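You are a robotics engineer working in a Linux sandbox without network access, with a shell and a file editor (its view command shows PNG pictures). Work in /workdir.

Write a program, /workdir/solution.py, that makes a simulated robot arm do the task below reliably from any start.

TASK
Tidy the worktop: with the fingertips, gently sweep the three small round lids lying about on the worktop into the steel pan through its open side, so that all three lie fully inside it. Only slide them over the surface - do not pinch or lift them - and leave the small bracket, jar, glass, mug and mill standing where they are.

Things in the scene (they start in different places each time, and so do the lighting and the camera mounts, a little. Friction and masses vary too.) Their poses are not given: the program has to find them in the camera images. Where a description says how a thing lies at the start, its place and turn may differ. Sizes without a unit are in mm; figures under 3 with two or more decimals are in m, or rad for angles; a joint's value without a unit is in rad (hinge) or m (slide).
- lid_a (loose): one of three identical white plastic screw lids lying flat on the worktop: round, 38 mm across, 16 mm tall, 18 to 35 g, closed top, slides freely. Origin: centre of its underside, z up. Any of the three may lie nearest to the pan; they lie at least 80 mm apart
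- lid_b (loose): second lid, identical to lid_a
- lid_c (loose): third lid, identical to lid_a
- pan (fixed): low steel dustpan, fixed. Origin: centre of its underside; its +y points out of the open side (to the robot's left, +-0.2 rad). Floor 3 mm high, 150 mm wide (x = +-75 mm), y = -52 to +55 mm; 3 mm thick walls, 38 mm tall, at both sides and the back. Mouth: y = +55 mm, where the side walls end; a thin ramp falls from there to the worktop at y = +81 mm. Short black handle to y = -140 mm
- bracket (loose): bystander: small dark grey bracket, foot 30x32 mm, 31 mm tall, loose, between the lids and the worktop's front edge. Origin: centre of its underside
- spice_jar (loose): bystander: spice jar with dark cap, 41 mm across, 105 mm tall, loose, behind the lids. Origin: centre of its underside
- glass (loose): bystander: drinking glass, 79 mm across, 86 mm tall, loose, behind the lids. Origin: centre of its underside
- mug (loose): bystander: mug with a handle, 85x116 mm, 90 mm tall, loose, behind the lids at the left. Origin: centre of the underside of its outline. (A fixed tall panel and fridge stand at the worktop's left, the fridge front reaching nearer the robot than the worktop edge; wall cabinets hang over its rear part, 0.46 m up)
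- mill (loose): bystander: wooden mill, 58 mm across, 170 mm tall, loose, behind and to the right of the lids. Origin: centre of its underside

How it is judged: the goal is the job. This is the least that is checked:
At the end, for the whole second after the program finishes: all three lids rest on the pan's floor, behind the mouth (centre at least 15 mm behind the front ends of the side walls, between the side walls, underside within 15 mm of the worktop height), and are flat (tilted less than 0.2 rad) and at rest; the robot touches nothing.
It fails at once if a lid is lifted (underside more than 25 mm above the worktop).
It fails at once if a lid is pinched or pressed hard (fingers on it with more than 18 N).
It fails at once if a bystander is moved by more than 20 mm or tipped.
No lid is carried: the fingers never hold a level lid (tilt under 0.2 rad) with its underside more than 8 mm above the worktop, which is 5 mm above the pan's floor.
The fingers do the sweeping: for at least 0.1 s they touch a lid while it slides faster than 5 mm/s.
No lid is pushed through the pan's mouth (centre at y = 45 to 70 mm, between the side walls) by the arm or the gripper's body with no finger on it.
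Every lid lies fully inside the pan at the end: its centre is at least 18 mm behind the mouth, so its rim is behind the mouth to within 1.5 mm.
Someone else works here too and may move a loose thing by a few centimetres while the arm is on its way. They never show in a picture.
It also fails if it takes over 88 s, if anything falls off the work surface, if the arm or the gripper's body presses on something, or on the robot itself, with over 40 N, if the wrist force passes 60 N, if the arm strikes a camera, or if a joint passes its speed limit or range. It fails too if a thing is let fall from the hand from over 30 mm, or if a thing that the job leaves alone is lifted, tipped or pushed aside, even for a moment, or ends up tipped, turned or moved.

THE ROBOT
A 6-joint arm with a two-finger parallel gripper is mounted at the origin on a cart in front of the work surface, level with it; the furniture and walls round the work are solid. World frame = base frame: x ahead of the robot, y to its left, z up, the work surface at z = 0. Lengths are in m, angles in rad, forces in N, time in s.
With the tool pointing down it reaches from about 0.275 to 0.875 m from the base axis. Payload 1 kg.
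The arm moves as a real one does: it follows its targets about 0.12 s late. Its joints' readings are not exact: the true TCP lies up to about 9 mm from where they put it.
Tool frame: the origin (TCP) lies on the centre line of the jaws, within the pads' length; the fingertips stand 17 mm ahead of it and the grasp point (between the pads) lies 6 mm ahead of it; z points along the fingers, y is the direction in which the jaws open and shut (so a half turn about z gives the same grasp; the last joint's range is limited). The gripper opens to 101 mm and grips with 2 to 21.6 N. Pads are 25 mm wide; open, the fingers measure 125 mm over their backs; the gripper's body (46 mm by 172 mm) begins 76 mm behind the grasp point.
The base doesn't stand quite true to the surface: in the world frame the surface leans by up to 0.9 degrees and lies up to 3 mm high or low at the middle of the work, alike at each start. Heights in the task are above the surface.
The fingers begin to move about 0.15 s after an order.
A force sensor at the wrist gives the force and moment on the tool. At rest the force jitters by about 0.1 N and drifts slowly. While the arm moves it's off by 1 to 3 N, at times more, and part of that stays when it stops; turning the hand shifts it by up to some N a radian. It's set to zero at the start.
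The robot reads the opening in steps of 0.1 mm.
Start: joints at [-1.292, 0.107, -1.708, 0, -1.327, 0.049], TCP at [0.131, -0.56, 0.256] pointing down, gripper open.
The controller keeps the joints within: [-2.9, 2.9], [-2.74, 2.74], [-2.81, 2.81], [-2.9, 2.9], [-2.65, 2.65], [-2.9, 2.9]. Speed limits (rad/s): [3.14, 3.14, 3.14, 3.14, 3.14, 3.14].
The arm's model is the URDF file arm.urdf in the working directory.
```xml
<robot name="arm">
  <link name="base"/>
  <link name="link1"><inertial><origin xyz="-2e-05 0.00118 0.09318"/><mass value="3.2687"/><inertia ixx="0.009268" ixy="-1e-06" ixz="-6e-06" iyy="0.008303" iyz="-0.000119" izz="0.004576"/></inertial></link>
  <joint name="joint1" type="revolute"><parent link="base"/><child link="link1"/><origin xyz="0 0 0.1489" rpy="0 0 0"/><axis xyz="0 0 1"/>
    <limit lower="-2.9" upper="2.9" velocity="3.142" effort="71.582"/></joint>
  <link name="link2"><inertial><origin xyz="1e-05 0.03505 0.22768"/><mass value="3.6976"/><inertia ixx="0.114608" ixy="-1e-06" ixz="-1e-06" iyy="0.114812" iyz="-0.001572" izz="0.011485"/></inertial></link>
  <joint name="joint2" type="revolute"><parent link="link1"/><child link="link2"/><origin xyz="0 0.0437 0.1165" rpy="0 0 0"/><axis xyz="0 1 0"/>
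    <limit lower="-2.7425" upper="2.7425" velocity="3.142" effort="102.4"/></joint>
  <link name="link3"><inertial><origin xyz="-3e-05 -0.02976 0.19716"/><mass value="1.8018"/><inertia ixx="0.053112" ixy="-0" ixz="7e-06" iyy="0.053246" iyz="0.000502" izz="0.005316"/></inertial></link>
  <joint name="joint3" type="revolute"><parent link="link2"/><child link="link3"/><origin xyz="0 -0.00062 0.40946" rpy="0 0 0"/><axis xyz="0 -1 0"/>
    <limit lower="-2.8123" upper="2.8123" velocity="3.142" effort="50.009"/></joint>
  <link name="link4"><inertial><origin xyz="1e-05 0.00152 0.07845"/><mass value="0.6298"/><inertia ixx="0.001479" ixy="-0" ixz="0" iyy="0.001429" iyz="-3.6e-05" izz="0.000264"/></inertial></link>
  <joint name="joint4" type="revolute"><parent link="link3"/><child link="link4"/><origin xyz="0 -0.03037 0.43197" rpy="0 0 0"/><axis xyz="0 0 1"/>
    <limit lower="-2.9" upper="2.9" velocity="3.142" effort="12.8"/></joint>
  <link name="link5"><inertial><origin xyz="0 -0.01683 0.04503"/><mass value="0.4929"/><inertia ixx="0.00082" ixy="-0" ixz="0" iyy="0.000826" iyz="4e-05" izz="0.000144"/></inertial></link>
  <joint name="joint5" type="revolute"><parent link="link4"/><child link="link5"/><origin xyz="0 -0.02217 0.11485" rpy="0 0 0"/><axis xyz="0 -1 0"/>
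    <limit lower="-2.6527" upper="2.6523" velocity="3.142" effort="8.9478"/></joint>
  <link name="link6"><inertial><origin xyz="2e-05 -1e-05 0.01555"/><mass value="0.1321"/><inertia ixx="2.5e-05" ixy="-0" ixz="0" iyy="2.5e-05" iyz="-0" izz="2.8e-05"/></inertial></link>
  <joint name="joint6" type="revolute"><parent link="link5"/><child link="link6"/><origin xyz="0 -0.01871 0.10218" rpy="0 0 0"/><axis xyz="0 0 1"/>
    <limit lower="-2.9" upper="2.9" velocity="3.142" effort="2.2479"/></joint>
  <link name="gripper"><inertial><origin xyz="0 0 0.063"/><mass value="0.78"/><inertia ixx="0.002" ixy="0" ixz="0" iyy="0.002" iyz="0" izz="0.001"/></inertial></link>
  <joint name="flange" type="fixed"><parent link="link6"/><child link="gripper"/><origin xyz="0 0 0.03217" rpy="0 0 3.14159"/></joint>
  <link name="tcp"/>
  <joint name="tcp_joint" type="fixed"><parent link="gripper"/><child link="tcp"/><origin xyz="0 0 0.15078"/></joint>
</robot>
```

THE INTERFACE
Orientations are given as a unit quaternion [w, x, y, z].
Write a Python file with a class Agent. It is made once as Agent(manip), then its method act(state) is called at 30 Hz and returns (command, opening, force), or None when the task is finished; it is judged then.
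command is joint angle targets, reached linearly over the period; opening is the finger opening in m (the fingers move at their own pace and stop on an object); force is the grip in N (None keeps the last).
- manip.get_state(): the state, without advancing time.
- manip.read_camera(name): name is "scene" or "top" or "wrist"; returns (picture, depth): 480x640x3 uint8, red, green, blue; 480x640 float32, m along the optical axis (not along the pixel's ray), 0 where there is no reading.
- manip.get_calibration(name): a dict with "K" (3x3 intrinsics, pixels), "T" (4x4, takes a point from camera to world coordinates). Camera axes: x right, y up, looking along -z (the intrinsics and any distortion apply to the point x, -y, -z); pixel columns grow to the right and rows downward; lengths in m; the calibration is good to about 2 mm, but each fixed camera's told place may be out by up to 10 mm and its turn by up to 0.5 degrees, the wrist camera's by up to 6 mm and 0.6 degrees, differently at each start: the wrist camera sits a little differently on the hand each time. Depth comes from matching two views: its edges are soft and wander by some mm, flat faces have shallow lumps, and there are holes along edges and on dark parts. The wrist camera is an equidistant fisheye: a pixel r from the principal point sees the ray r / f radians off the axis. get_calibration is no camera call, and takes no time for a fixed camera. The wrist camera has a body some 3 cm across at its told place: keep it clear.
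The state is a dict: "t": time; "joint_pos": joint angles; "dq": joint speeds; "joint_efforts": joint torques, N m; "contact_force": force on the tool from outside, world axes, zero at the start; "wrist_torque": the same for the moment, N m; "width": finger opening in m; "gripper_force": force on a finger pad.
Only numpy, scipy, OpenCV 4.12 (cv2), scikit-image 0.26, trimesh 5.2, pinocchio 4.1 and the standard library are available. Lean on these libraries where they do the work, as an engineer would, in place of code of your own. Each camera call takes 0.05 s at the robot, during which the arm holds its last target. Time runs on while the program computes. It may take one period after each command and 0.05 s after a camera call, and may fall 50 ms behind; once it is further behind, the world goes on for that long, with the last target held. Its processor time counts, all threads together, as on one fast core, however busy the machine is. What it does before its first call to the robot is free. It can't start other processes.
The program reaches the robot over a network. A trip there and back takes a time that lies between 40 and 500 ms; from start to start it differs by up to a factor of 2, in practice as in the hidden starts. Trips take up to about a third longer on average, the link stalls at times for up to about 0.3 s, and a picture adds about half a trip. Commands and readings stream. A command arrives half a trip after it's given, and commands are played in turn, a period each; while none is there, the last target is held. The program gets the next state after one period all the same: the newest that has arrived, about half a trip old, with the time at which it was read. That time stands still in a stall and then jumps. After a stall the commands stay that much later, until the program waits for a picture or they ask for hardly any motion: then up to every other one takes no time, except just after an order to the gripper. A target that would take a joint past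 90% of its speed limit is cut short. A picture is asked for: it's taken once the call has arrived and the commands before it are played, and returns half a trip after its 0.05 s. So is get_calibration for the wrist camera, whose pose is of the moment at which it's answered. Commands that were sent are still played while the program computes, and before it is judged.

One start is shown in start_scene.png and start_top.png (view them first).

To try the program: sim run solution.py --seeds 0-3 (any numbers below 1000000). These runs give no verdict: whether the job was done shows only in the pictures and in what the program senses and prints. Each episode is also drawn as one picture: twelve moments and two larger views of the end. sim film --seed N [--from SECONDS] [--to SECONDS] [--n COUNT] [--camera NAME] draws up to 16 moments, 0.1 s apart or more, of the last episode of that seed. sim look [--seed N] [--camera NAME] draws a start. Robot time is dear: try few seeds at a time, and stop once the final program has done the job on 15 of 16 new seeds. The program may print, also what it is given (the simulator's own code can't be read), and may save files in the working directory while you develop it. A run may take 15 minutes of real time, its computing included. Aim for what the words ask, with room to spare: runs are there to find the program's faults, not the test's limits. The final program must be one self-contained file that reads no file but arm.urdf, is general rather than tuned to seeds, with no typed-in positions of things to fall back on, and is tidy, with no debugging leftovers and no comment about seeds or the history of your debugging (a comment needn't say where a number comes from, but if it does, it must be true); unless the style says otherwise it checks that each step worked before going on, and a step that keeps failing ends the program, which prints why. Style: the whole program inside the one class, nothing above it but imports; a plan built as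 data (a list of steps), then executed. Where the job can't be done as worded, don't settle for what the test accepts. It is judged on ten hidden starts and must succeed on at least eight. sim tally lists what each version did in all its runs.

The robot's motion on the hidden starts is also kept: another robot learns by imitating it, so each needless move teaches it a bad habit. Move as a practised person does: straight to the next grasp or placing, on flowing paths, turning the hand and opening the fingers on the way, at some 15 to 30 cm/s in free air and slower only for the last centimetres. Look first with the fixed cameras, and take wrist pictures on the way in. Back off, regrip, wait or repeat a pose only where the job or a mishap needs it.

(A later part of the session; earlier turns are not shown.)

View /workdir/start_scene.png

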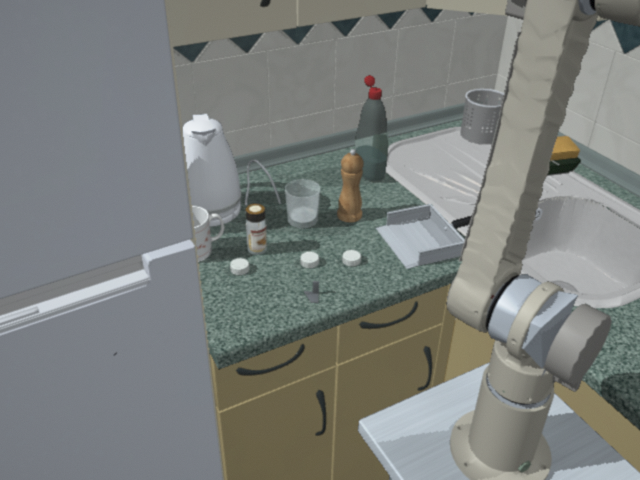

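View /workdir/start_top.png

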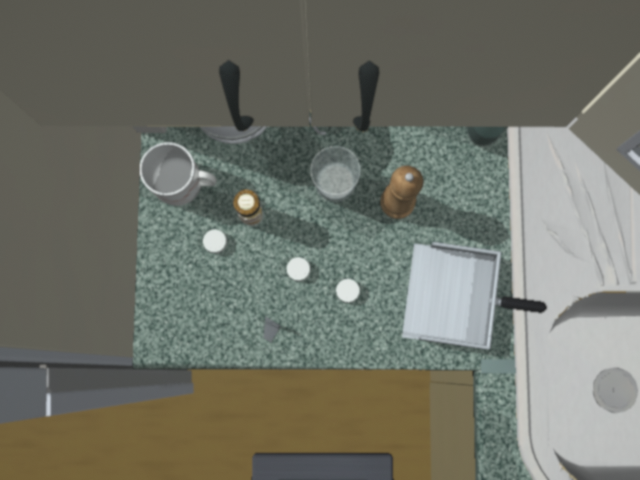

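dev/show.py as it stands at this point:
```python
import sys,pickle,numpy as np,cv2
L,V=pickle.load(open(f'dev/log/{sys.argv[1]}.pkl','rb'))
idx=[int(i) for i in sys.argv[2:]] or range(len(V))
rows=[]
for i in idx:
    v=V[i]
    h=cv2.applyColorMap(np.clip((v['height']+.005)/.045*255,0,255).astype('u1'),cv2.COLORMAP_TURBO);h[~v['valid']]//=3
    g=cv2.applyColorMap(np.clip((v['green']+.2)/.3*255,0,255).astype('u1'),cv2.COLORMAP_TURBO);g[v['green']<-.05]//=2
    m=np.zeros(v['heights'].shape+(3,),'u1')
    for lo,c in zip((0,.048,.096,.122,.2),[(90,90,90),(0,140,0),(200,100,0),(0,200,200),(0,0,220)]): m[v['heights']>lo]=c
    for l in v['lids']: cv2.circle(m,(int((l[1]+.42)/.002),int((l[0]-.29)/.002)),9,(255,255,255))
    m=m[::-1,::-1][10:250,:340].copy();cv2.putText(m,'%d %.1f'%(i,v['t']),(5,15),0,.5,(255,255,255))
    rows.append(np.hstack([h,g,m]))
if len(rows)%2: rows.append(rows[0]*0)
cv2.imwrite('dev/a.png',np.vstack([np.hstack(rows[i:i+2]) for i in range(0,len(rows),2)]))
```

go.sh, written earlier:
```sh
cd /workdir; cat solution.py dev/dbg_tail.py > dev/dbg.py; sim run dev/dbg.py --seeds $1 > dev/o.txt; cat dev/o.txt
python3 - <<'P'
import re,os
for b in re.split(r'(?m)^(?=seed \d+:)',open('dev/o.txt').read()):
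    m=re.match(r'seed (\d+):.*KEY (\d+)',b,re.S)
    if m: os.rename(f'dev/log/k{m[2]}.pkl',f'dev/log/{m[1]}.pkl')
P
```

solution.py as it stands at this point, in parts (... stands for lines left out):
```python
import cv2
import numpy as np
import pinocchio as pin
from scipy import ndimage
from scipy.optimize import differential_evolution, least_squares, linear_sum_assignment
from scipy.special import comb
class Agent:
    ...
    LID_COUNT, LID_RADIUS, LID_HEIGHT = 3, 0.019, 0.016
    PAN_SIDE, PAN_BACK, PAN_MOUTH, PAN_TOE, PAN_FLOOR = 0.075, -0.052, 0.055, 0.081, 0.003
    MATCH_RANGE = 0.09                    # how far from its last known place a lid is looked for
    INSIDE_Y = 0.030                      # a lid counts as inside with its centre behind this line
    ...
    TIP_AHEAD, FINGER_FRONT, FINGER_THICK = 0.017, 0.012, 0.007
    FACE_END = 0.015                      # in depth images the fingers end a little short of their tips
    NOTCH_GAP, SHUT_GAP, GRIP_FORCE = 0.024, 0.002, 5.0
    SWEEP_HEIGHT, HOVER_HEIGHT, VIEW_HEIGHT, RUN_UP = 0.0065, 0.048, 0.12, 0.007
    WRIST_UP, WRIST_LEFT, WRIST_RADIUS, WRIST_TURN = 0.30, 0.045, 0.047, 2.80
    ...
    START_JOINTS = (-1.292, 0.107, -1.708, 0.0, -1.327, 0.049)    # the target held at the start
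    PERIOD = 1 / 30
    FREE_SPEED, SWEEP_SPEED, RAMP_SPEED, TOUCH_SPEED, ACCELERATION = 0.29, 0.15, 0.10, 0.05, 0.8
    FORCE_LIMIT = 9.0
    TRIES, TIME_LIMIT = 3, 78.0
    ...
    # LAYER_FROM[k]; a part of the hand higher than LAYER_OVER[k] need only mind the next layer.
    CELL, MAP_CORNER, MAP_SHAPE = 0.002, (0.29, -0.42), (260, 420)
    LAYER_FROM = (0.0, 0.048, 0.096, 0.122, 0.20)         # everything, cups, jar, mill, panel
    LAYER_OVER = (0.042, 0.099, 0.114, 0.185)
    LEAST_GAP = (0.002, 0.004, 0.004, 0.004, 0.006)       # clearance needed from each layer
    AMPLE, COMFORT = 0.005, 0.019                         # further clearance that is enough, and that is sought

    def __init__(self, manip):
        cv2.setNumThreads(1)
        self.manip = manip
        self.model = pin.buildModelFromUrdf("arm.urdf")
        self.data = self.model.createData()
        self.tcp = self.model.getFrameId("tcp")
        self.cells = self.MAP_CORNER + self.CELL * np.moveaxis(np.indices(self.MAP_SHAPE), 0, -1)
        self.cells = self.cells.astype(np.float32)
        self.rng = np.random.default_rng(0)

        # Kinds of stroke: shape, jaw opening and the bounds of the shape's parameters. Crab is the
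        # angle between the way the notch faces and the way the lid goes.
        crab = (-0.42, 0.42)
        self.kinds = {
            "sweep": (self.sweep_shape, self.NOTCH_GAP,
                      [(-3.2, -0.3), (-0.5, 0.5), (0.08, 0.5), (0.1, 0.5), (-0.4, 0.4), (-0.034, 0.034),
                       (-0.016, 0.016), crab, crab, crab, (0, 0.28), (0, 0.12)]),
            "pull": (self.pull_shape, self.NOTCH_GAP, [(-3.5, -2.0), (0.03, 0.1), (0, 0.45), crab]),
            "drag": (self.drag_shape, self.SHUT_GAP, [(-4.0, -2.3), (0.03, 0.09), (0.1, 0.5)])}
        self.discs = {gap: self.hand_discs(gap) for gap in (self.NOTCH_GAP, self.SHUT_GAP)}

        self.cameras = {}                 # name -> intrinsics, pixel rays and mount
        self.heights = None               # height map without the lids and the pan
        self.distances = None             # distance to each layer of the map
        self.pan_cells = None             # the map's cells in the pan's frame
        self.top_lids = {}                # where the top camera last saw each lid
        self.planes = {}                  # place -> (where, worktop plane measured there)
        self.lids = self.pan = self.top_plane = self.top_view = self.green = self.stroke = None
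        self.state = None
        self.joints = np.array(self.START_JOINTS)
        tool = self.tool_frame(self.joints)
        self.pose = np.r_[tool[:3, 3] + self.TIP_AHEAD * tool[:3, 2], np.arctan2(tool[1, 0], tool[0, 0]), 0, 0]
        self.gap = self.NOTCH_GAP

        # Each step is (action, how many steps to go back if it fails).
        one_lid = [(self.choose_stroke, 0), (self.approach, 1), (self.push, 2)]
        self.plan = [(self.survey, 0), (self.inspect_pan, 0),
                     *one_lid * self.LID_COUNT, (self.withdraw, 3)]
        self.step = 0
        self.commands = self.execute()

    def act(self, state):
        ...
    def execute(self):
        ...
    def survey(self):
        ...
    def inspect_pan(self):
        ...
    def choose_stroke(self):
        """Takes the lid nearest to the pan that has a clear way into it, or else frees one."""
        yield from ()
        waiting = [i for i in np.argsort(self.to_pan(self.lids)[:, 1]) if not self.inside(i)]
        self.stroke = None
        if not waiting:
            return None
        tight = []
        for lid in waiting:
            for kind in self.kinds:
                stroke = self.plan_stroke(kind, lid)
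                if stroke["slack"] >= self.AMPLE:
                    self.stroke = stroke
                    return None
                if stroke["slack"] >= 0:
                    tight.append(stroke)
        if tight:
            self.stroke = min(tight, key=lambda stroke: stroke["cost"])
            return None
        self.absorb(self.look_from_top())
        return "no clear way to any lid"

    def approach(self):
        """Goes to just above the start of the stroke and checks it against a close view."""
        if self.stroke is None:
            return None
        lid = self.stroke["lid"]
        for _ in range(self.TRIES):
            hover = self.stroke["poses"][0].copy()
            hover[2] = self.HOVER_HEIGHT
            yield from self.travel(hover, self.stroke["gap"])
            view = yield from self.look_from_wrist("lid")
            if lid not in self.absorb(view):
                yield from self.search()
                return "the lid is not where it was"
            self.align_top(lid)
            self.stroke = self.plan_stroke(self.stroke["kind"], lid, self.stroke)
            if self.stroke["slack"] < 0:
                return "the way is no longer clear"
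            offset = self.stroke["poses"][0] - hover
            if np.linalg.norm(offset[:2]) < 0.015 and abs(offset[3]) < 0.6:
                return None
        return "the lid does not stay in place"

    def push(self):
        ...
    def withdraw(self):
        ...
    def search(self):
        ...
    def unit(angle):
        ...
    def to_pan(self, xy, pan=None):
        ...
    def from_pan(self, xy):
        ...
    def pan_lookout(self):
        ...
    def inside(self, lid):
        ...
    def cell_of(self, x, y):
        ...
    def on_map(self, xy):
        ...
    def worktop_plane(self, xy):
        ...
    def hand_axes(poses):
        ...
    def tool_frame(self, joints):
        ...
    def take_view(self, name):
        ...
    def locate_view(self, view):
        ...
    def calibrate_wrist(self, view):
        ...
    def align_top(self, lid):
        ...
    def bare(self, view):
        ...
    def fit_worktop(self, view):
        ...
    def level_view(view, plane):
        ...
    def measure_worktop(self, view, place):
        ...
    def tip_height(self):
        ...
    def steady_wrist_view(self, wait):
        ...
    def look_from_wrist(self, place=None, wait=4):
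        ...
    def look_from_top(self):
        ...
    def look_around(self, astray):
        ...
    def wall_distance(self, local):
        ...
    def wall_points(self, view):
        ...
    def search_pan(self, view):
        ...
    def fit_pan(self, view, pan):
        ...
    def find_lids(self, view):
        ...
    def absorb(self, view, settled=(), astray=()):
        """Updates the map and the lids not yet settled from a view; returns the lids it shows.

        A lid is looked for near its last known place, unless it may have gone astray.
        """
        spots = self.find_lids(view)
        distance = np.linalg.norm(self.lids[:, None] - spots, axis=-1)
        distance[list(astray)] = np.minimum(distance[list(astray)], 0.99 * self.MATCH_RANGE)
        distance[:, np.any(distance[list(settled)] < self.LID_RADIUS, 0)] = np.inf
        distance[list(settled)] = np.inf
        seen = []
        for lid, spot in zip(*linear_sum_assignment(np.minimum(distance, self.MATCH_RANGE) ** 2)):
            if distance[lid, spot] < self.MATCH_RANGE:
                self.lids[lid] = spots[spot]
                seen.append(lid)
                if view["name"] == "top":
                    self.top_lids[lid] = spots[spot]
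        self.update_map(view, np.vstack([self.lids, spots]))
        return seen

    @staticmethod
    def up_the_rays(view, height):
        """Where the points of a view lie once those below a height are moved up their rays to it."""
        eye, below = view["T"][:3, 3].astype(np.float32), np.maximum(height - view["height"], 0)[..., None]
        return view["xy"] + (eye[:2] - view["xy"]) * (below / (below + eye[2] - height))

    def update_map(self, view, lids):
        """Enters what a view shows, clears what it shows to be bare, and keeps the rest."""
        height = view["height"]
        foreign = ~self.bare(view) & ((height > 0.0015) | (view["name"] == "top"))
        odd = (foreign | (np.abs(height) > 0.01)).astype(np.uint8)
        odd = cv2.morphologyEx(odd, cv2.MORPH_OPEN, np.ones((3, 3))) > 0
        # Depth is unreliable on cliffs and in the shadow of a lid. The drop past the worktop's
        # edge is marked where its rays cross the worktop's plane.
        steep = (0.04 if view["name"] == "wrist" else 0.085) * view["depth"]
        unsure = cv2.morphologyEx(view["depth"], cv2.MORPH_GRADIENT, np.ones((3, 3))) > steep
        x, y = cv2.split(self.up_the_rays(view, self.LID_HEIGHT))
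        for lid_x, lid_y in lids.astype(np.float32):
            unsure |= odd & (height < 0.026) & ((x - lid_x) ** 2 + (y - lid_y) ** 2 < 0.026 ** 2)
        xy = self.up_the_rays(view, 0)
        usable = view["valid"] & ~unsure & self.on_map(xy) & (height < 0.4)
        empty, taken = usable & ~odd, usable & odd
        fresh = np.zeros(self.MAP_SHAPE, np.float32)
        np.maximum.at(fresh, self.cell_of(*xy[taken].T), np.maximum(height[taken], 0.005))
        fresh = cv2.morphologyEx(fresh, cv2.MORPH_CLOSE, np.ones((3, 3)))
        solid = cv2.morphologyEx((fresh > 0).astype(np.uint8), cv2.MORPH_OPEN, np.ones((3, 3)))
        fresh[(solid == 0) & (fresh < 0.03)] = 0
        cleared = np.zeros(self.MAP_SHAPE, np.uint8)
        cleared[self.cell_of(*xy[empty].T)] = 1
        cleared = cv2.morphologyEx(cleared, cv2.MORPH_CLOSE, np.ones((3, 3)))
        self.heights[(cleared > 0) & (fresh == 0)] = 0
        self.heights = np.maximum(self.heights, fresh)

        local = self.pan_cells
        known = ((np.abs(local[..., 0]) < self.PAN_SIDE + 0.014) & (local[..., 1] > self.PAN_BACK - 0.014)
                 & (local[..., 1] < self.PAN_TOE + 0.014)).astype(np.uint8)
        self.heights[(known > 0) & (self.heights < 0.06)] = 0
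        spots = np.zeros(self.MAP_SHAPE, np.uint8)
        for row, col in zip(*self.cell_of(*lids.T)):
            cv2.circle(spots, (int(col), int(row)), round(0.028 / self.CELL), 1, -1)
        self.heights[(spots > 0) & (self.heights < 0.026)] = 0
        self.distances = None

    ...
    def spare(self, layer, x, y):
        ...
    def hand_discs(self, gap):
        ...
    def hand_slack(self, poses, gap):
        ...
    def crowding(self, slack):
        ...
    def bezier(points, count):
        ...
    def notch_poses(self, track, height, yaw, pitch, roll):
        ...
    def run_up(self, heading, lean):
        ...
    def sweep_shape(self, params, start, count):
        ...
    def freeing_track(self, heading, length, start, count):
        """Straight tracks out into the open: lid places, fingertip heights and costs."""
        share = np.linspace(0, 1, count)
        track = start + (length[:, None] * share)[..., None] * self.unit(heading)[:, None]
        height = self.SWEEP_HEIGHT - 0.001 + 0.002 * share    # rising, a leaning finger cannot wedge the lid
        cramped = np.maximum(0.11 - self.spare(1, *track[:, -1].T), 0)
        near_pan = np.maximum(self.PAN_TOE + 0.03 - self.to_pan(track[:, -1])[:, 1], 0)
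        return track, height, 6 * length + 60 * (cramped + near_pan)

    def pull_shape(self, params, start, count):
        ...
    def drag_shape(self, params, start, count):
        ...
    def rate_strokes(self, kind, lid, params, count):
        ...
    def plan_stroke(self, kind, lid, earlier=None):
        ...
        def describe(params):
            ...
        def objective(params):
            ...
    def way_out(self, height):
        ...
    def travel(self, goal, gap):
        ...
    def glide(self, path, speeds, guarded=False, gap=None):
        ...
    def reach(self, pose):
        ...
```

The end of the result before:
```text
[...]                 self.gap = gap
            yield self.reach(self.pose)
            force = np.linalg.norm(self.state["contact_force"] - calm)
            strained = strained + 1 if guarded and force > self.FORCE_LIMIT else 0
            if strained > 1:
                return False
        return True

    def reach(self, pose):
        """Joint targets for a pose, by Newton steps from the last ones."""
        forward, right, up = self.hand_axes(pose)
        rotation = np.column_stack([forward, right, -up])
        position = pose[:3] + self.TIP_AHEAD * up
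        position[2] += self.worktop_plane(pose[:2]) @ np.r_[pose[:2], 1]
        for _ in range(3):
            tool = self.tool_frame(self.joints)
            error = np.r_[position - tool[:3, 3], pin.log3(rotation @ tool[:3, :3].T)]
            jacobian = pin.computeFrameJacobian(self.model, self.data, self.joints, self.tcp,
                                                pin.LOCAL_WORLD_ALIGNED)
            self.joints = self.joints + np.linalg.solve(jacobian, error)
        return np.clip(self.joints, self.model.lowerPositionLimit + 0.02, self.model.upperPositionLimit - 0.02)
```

```bash
cd /workdir; sim run solution.py --seeds 1000-1007 | grep -v -E 'printed|drawn'; sim run solution.py --seeds 1008-1015 | grep -v -E 'printed|drawn'
```

```text
seed 1000: ran (23.11 s, 1.0 s of it while the program computed)
  peaks (forces smoothed over 0.04 s; joint_speed as a share of its limit): {'wrist_N': 1.2, 'joint_speed': 0.26}; upsets: ['lid_a was moved 30 mm at 4.1 s']
    All lids lie inside the pan.
seed 1001: ran (23.88 s, 1.05 s of it while the program computed)
  peaks (forces smoothed over 0.04 s; joint_speed as a share of its limit): {'wrist_N': 2.44, 'joint_speed': 0.25}; upsets: ['lid_a was moved 31 mm at 9.6 s']
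    All lids lie inside the pan.
seed 1002: ran (22.67 s, 1.22 s of it while the program computed)
  peaks (forces smoothed over 0.04 s; joint_speed as a share of its limit): {'wrist_N': 0.98, 'joint_speed': 0.25}
    All lids lie inside the pan.
seed 1003: ran (22.74 s, 1.12 s of it while the program computed)
  peaks (forces smoothed over 0.04 s; joint_speed as a share of its limit): {'wrist_N': 1.36, 'joint_speed': 0.32}; upsets: ['lid_a was moved 34 mm at 2.5 s']
    All lids lie inside the pan.
seed 1004: ran (22.12 s, 0.82 s of it while the program computed)
  peaks (forces smoothed over 0.04 s; joint_speed as a share of its limit): {'wrist_N': 2.76, 'joint_speed': 0.25}; upsets: ['lid_a was moved 32 mm at 2.3 s']
    All lids lie inside the pan.
seed 1005: ran (21.73 s, 0.75 s of it while the program computed)
  peaks (forces smoothed over 0.04 s; joint_speed as a share of its limit): {'wrist_N': 2.8, 'joint_speed': 0.33}
    All lids lie inside the pan.
seed 1006: ran (27.88 s, 0.82 s of it while the program computed)
  peaks (forces smoothed over 0.04 s; joint_speed as a share of its limit): {'wrist_N': 2.69, 'joint_speed': 0.45}; upsets: ['lid_a was moved 27 mm at 4.4 s']
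    All lids lie inside the pan.
seed 1007: ran (26.29 s, 1.15 s of it while the program computed)
  peaks (forces smoothed over 0.04 s; joint_speed as a share of its limit): {'wrist_N': 1.45, 'joint_speed': 0.34}; upsets: ['lid_a was moved 19 mm at 2.4 s']
    All lids lie inside the pan.
8 run
seed 1008: ran (28.27 s, 1.09 s of it while the program computed)
  peaks (forces smoothed over 0.04 s; joint_speed as a share of its limit): {'wrist_N': 1.39, 'joint_speed': 0.7}; upsets: ['lid_a was moved 19 mm at 2.5 s']
    All lids lie inside the pan.
seed 1009: ran (22.41 s, 0.59 s of it while the program computed)
  peaks (forces smoothed over 0.04 s; joint_speed as a share of its limit): {'wrist_N': 2.44, 'joint_speed': 0.43}; upsets: ['lid_a was moved 32 mm at 2.3 s']
    All lids lie inside the pan.
seed 1010: ran (23.82 s, 0.64 s of it while the program computed)
  peaks (forces smoothed over 0.04 s; joint_speed as a share of its limit): {'wrist_N': 1.66, 'joint_speed': 0.37}
    All lids lie inside the pan.
seed 1011: ran (23.07 s, 0.59 s of it while the program computed)
  peaks (forces smoothed over 0.04 s; joint_speed as a share of its limit): {'wrist_N': 1.13, 'joint_speed': 0.25}; upsets: ['lid_a was moved 32 mm at 2.6 s']
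    All lids lie inside the pan.
seed 1012: ran (23.47 s, 0.92 s of it while the program computed)
  peaks (forces smoothed over 0.04 s; joint_speed as a share of its limit): {'wrist_N': 2.02, 'joint_speed': 0.4}
    All lids lie inside the pan.
seed 1013: ran (24.05 s, 0.79 s of it while the program computed)
  peaks (forces smoothed over 0.04 s; joint_speed as a share of its limit): {'wrist_N': 2.85, 'joint_speed': 0.43}; upsets: ['lid_a was moved 30 mm at 3.0 s']
    All lids lie inside the pan.
seed 1014: ran (23.27 s, 0.65 s of it while the program computed)
  peaks (forces smoothed over 0.04 s; joint_speed as a share of its limit): {'wrist_N': 2.91, 'joint_speed': 0.29}
    All lids lie inside the pan.
seed 1015: ran (34.36 s, 1.5 s of it while the program computed)
  peaks (forces smoothed over 0.04 s; joint_speed as a share of its limit): {'wrist_N': 2.84, 'joint_speed': 0.54}; upsets: ['lid_a was moved 29 mm at 2.3 s']
    All lids lie inside the pan.
8 run
```

```bash
cd /workdir; cat > dev/fin.py <<'E'
import cv2,glob,os,subprocess,numpy as np,sys
A=[];B=[]
for s in range(int(sys.argv[1]),int(sys.argv[1])+16):
    im=cv2.imread(max(glob.glob(f'pics/film_*_{s}.png'),key=os.path.getmtime));w=im[675:1125,:600];e=im[675:1125,600:]
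    o=subprocess.run(f'sim film --seed {s} --from 0 --to 0.2 --n 2 --camera top',shell=True,capture_output=True,text=True).stdout.split()[-1]
    b=cv2.imread(o)[:450,:600]
    d=np.dstack([cv2.cvtColor(x,cv2.COLOR_BGR2GRAY) for x in (b,b,e)])[95:365,110:510].copy()
    w=w[30:300,100:500].copy()
    for x in (d,w): cv2.putText(x,str(s),(5,20),0,.6,(0,255,255),2)
    A.append(w);B.append(d)
for n,L in (('a',A),('b',B)): cv2.imwrite(f'dev/{n}.png',np.vstack([np.hstack(L[i:i+4]) for i in range(0,16,4)]))
E
python3 dev/fin.py 1000; sim film --seed 1015 --from 3 --to 33 --n 16 --camera top; cp $(ls -t pics/part_*_1015.png | head -1) dev/c.png
```

View /workdir/dev/a.png

View /workdir/dev/b.png

View /workdir/dev/c.png

```text
picture: /workdir/pics/part_18_1015.png
```

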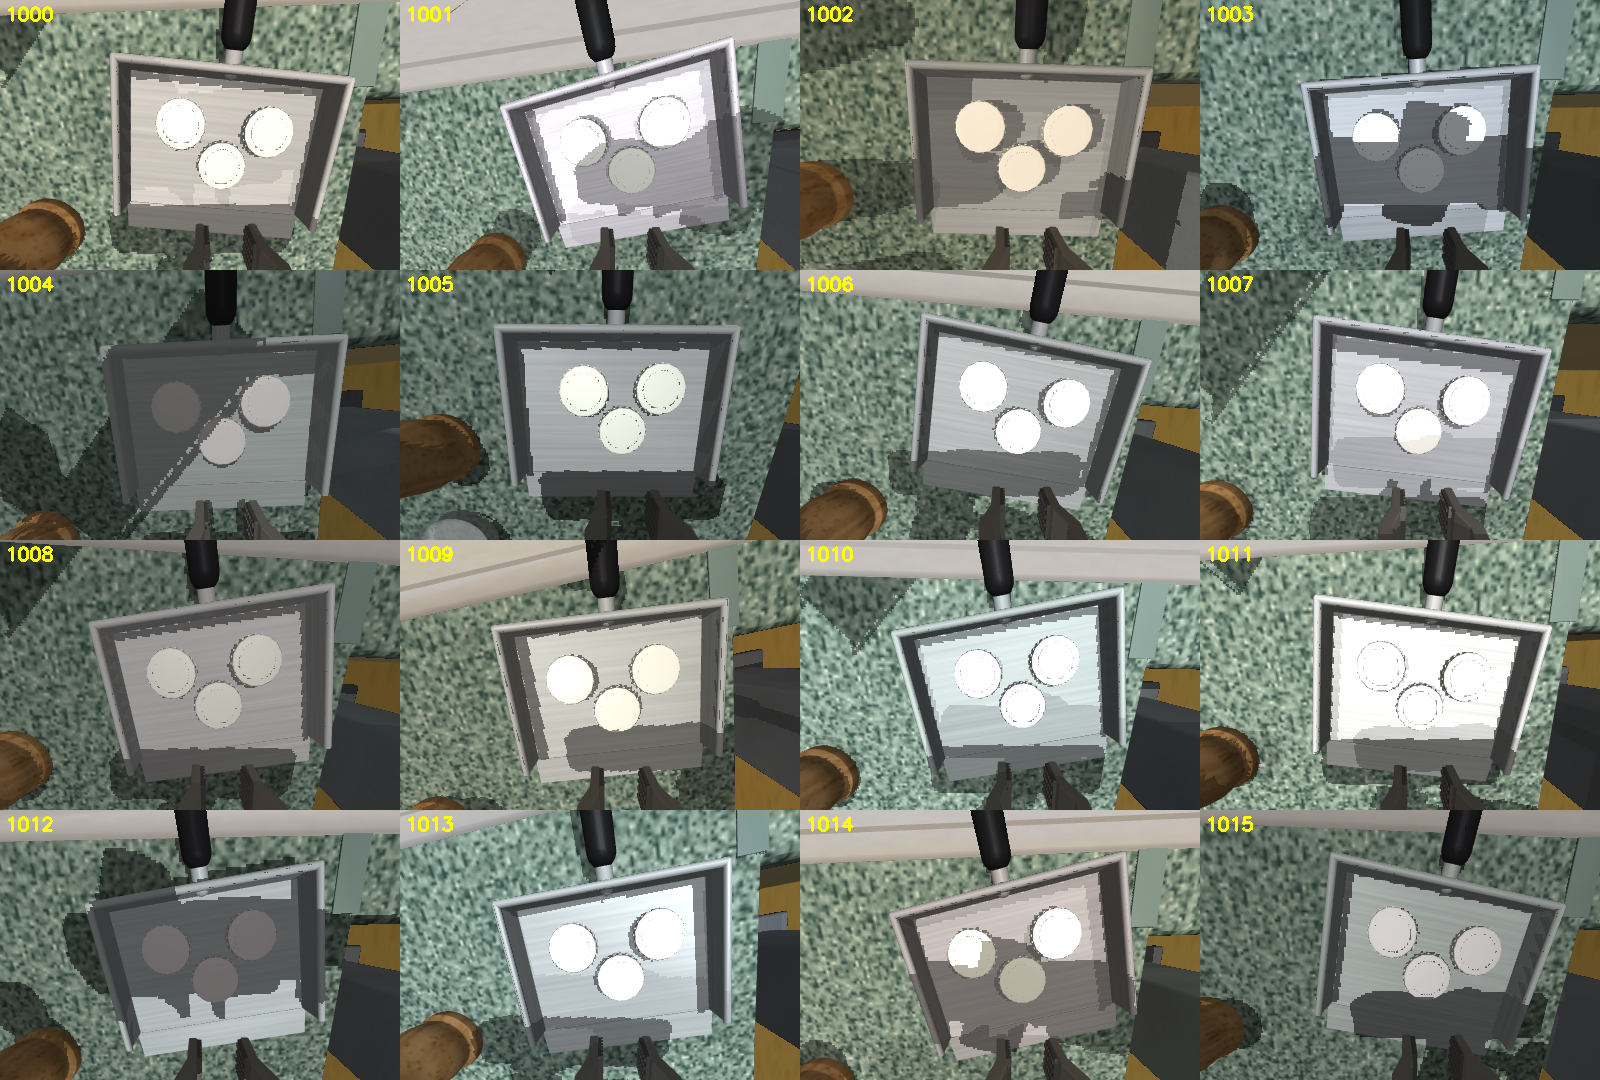

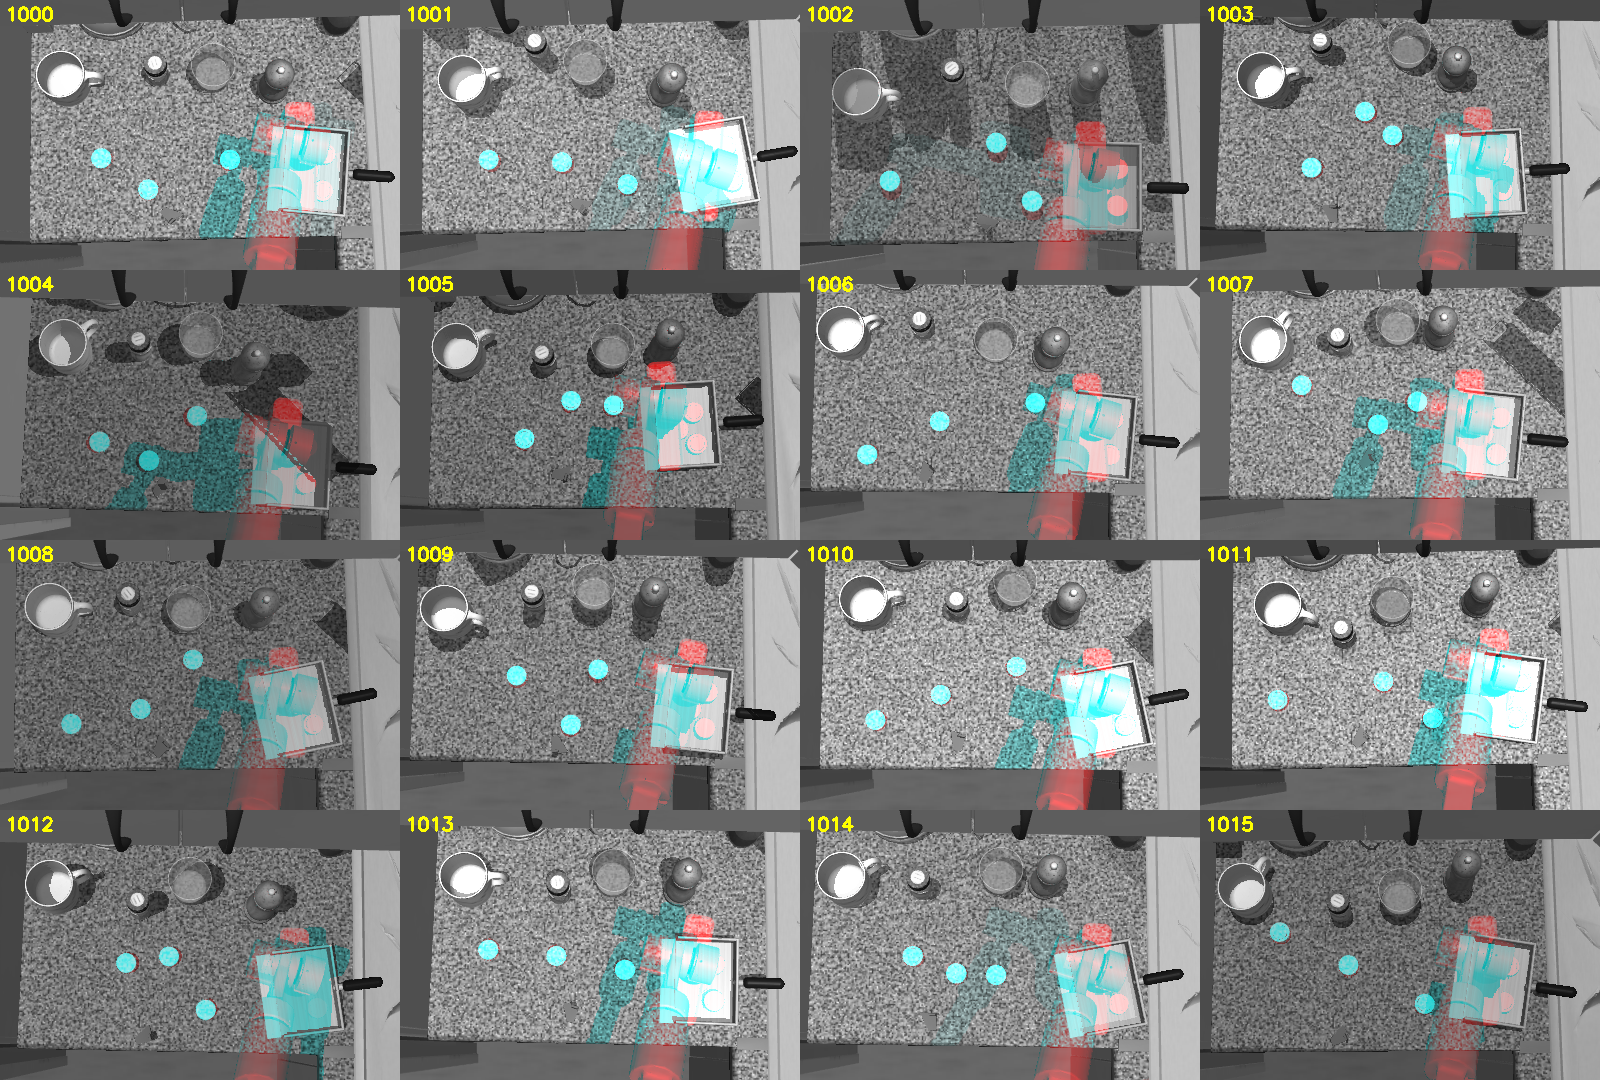

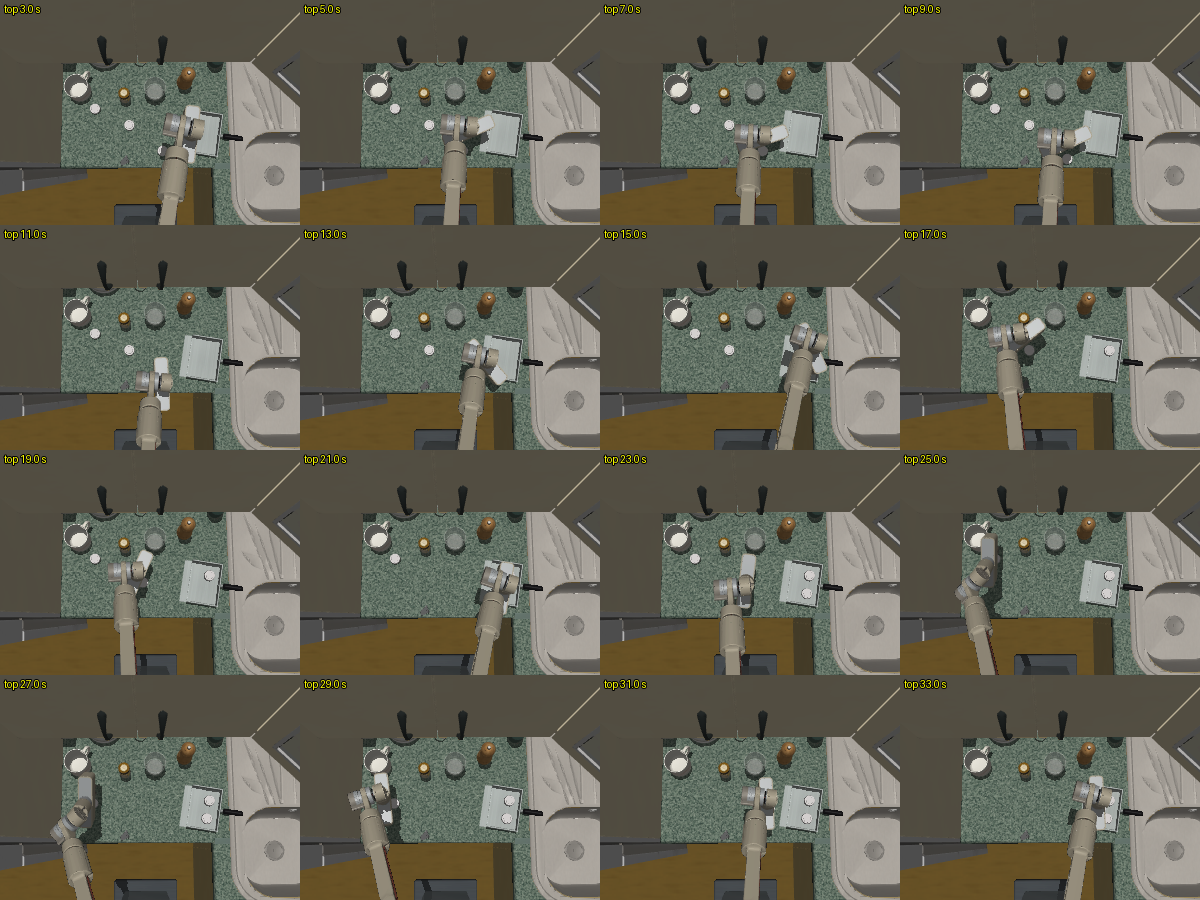

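```bash
cd /workdir; cp solution.py dev/v1.py; bash dev/go.sh 1015 | head -40; python3 dev/show.py 1015 1 2 3 4 5 6
```

View /workdir/dev/a.png

```text
seed 1015: ran (33.79 s, 1.4 s of it while the program computed)
  peaks (forces smoothed over 0.04 s; joint_speed as a share of its limit): {'wrist_N': 2.84, 'joint_speed': 0.54}; upsets: ['lid_a was moved 29 mm at 2.3 s']
  printed:
      t3.36 top {0: [-1.5, 0.5], 2: [-0.1, 1.3]} lag 0.9 
      t3.36 wrist {} lag 0.6 floor 3.0
       sweep 1  [-1.886  0.129  0.399  0.115 -0.235  0.032 -0.016 -0.412 -0.338  0.356  0.006  0.001] slack 2.0 cost 1.41
       pull 1  [-2.621  0.032  0.    -0.187] slack 6.6 cost 1.15
      t5.28 wrist {1: [-20.6, 13.5]} lag 0.8 floor 3.0
       pull 1 re kept slack 15.0 cost 0.33
      t6.18 wrist {1: [0.3, 0.1]} lag 0.4 floor 2.9
       pull 1 re kept slack 15.0 cost 0.33
      t7.83 wrist {1: [0.7, 0.7]} lag 0.6 floor 3.0
      t7.83 top {0: [1.1, -1.3], 2: [-0.4, -0.8]} lag 0.6 
       sweep 1  [-1.105  0.206  0.217  0.141 -0.162  0.034 -0.016 -0.392 -0.411  0.31   0.019  0.001] slack 8.8 cost 0.75
      t9.95 wrist {0: [3.5, -5.0], 1: [-1.2, -0.5]} lag 1.3 floor 3.0
       sweep 1 re kept slack 8.0 cost 0.84
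      t13.82 wrist {1: [-0.5, 0.4]} lag 0.3 floor 2.1
      t13.82 top {0: [-4.5, 6.3], 2: [0.4, 0.7]} lag 0.4 
       sweep 0  [-2.188 -0.044  0.202  0.198 -0.029 -0.033 -0.015 -0.188 -0.097 -0.016  0.113  0.002] slack 13.6 cost 1.00
      t16.24 wrist {0: [5.6, -2.7], 2: [3.6, -5.2]} lag 0.9 
       sweep 0 re kept slack 10.2 cost 1.10
      t20.50 wrist {0: [-0.4, 1.0], 1: [-0.4, -0.0]} lag 0.2 floor 2.8
      t20.50 top {2: [0.9, 2.9]} lag 0.2 
       sweep 2  [-2.718  0.079  0.355  0.312 -0.021  0.     0.013  0.293 -0.331 -0.013  0.233  0.   ] slack 2.0 cost 4.46
       pull 2  [-2.678  0.08   0.22   0.232] slack 2.0 cost 2.30
       drag 2  [-3.19   0.076  0.403] slack 9.0 cost 1.52
      t23.28 wrist {2: [0.1, 0.3]} lag 1.0 
       drag 2 re kept slack 7.4 cost 1.61
      t25.31 wrist {2: [0.9, 3.1]} lag 1.1 
      t25.31 top {} lag 1.1 
       sweep 2  [-1.696  0.093  0.358  0.282  0.017 -0.001  0.014  0.215 -0.119  0.039  0.077  0.005] slack 15.0 cost 2.99
      t27.12 wrist {2: [-0.8, -0.4]} lag 0.4 
       sweep 2 re kept slack 15.0 cost 2.99
      t32.17 wrist {0: [-1.3, 1.1], 1: [-1.5, 0.9], 2: [-2.1, 1.6]} lag 0.7 floor 2.0
    All lids lie inside the pan.
    BYSTANDERS mm ['h157:0.1', 'h74:0.1', 'h64:0.1', 'h103:0.0', 'h10:0.0']
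    KEY 13540446 final [[-35.0, -13.0], [31.0, -15.0], [-3.0, 15.0]]
seed 1015 drawn, picture: /workdir/pics/film_76_1015.png
1 run
```

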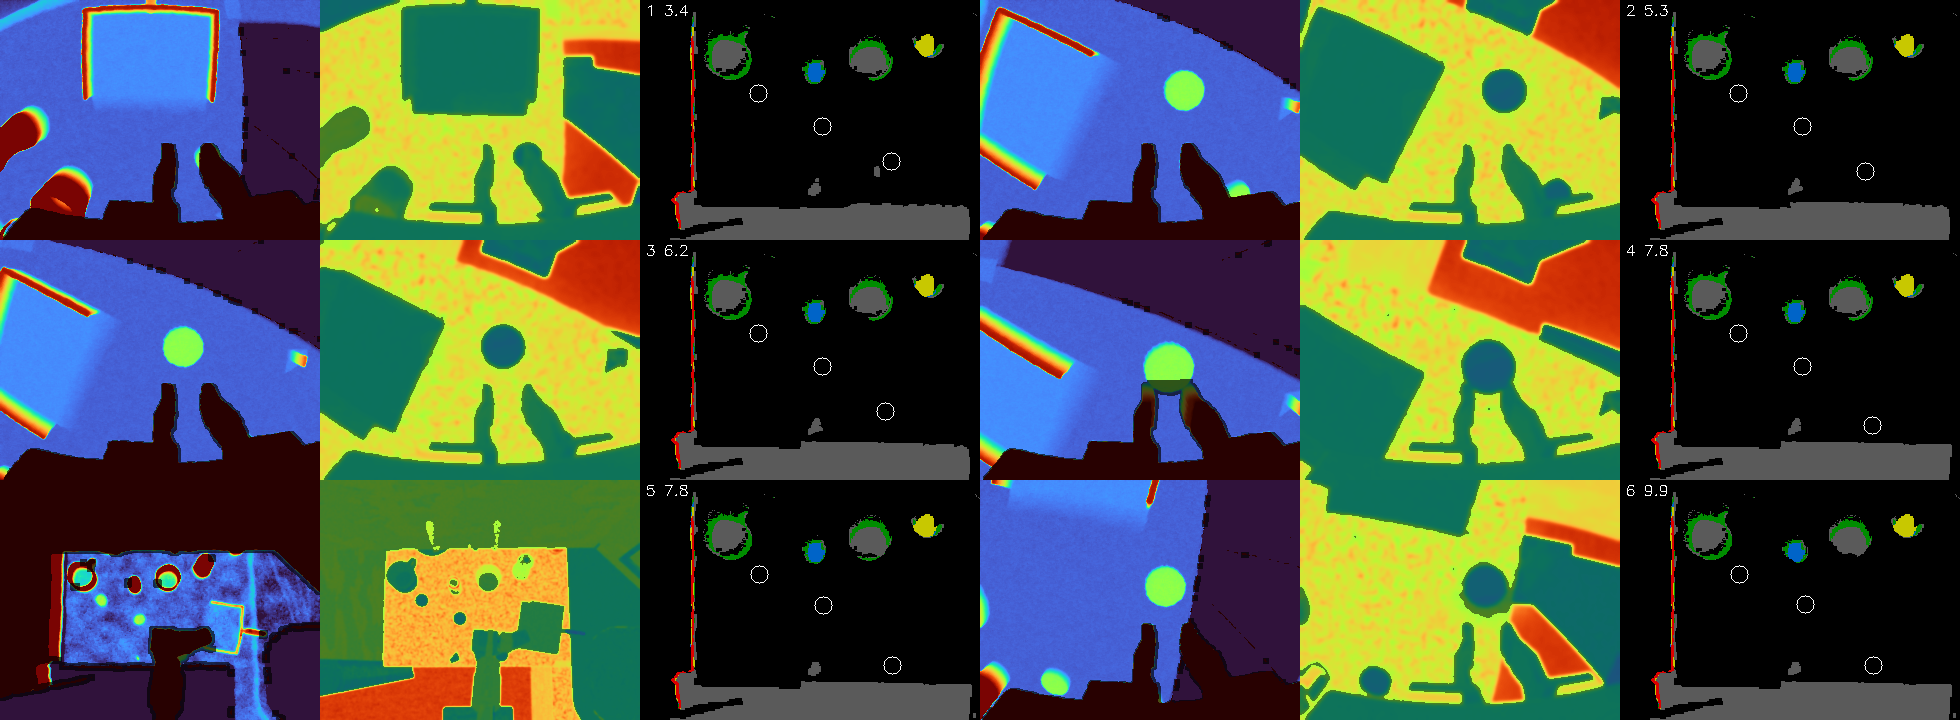

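```bash
cd /workdir; python3 - <<'E'
s=open('solution.py').read()
def rep(a,b):
    global s
    assert s.count(a)==1,a
    s=s.replace(a,b)
rep('''        self.update_map(view, np.vstack([self.lids, spots]))
''','''        self.update_map(view, np.vstack([self.lids, spots]), np.delete(self.lids, seen, 0))
''')
rep('''    def update_map(self, view, lids):
        """Enters what a view shows, clears what it shows to be bare, and keeps the rest."""
''','''    def update_map(self, view, lids, unseen=()):
        """Enters what a view shows, clears what it shows to be bare, and keeps the rest.

        Low things near a lid that the view does not show are left out: they may be that lid,
        moved and half hidden.
        """
''')
rep('''        for lid_x, lid_y in lids.astype(np.float32):
            unsure |= odd & (height < 0.026) & ((x - lid_x) ** 2 + (y - lid_y) ** 2 < 0.026 ** 2)
''','''        for places, radius in ((lids, 0.026), (unseen, 0.065)):
            for lid_x, lid_y in np.float32(places):
                unsure |= odd & (height < 0.026) & ((x - lid_x) ** 2 + (y - lid_y) ** 2 < radius ** 2)
''')
rep('''            for kind in self.kinds:
                stroke''','''            hemmed_in = self.spare(1, *self.lids[lid]) < self.OPEN_GROUND
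            for kind in self.kinds if hemmed_in else ["sweep"]:
                stroke''')
rep('np.maximum(0.11 - self.spare','np.maximum(self.OPEN_GROUND - self.spare')
rep('''
    def __init__(self''','''    OPEN_GROUND = 0.11                                    # a lid this far from tall things needs no freeing

    def __init__(self''')
rep('''            self.align_top(lid)
''','''            self.align_top(lid)
            if self.stroke["kind"] != "sweep" and np.linalg.norm(self.lids[lid] - self.stroke["track"][0]) > 0.015:
                return "the lid has been moved and may need no freeing"
''')
rep('"""Takes the lid nearest to the pan that has a clear way into it, or else frees one."""','"""Plans for the nearest lid with a clear stroke: into the pan, or first out into the open."""')
open('solution.py','w').write(s)
E
python3 dev/off.py | grep -E 'pull|drag|no clear|seen' | cut -c1-80; for s in 1015 1006 1008; do bash dev/go.sh $s | grep -v -E '^      t|drawn'; done
```

```text
    drag 2 slack 14.4 cost 0.99 t 0.21 [-3.018  0.073  0.249]
    drag 2 slack 11.4 cost 3.10 t 0.18 [-3.922  0.042  0.159]
    pull 2 slack 6.8 cost 1.48 t 0.17 [-2.691  0.064  0.335  0.036]
seed 1015: ran (29.07 s, 0.87 s of it while the program computed)
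  peaks (forces smoothed over 0.04 s; joint_speed as a share of its limit): {'wrist_N': 2.84, 'joint_speed': 0.38}; upsets: ['lid_a was moved 29 mm at 2.3 s']
  printed:
       sweep 1  [-1.127 -0.006  0.303  0.374 -0.042 -0.033 -0.015 -0.207  0.113 -0.017  0.003  0.002] slack 13.9 cost -0.08
       sweep 1 re kept slack 8.5 cost 0.35
       sweep 1 re kept slack 8.5 cost 0.35
       sweep 0  [-2.475  0.112  0.222  0.27  -0.015  0.032 -0.015 -0.043 -0.358  0.069  0.033  0.001] slack 13.0 cost 1.18
       sweep 0 re kept slack 11.0 cost 1.25
       sweep 2  [-2.7    0.112  0.387  0.218 -0.07  -0.001  0.015  0.242 -0.257  0.116  0.236  0.001] slack 2.0 cost 4.53
       pull 2  [-2.672  0.074  0.231  0.219] slack 2.0 cost 2.24
       drag 2  [-3.227  0.078  0.412] slack 9.0 cost 1.58
       drag 2 re kept slack 7.4 cost 1.66
       sweep 2  [-1.705  0.066  0.378  0.269  0.006 -0.001  0.015  0.193 -0.137  0.068  0.094  0.002] slack 17.0 cost 3.00
       sweep 2 re kept slack 15.0 cost 3.02
    All lids lie inside the pan.
    BYSTANDERS mm ['h157:0.1', 'h74:0.0', 'h64:0.0', 'h103:0.0', 'h10:0.0']
    KEY 13540446 final [[30.0, -14.0], [-35.0, -14.0], [-3.0, 16.0]]
1 run
seed 1006: ran (28.33 s, 0.87 s of it while the program computed)
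  peaks (forces smoothed over 0.04 s; joint_speed as a share of its limit): {'wrist_N': 2.95, 'joint_speed': 0.47}; upsets: ['lid_a was moved 27 mm at 4.4 s']
  printed:
       sweep 2  [-2.564 -0.252  0.284  0.201  0.026 -0.03  -0.014 -0.394  0.039 -0.159  0.274  0.02 ] slack 1.6 cost 1.58
       pull 2  [-2.954  0.052  0.234  0.025] slack 12.2 cost 0.90
       pull 2 re kept slack 11.0 cost 1.05
       sweep 2  [-1.687  0.085  0.348  0.176 -0.027  0.032 -0.015  0.285 -0.379  0.255  0.04   0.   ] slack 13.8 cost -0.26
       sweep 2 re kept slack 13.4 cost -0.25
       sweep 0  [-1.892 -0.055  0.354  0.22   0.001 -0.034 -0.015  0.047 -0.001 -0.078  0.002  0.001] slack 13.8 cost 0.76
       sweep 0 re kept slack 6.6 cost 1.15
       sweep 1  [-1.307  0.057  0.361  0.129  0.015 -0.003  0.015 -0.174  0.104  0.079  0.112  0.001] slack 14.0 cost 3.22
       sweep 1 re kept slack 14.0 cost 3.23
    All lids lie inside the pan.
    BYSTANDERS mm ['h104:0.1', 'h64:0.0', 'h159:0.1', 'h11:0.0']
    KEY 13769176 final [[-36.0, -14.0], [-4.0, 16.0], [30.0, -16.0]]
1 run
seed 1008: ran (28.11 s, 0.83 s of it while the program computed)
  peaks (forces smoothed over 0.04 s; joint_speed as a share of its limit): {'wrist_N': 1.54, 'joint_speed': 0.69}; upsets: ['lid_a was moved 19 mm at 2.4 s']
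  printed:
       sweep 0  [-2.301  0.052  0.471  0.229  0.077  0.031 -0.016  0.079  0.034 -0.088  0.28   0.077] slack 1.2 cost 1.88
       pull 0  [-2.462  0.075  0.431  0.046] slack 0.0 cost 2.40
       drag 0  [-3.847  0.078  0.419] slack 8.2 cost 1.61
       drag 0 re kept slack 7.8 cost 1.99
       sweep 0  [-2.341 -0.094  0.244  0.469  0.013 -0.033 -0.016 -0.297  0.196 -0.197  0.02   0.   ] slack 9.5 cost 1.04
       sweep 0 re kept slack 7.3 cost 1.34
       sweep 2  [-1.695 -0.023  0.323  0.236  0.011  0.032 -0.016  0.167 -0.091  0.023  0.001  0.001] slack 12.6 cost 0.68
       sweep 2 re kept slack 12.6 cost 0.68
       sweep 1  [-1.354 -0.034  0.309  0.182  0.008  0.001  0.015 -0.168  0.336 -0.077  0.116  0.   ] slack 17.8 cost 3.04
       sweep 1 re kept slack 16.0 cost 3.06
    All lids lie inside the pan.
    BYSTANDERS mm ['h74:0.0', 'h107:0.0', 'h63:0.1', 'h157:0.1', 'h8:0.0']
    KEY 13481922 final [[-33.0, -14.0], [0.0, 16.0], [32.0, -14.0]]
1 run
```

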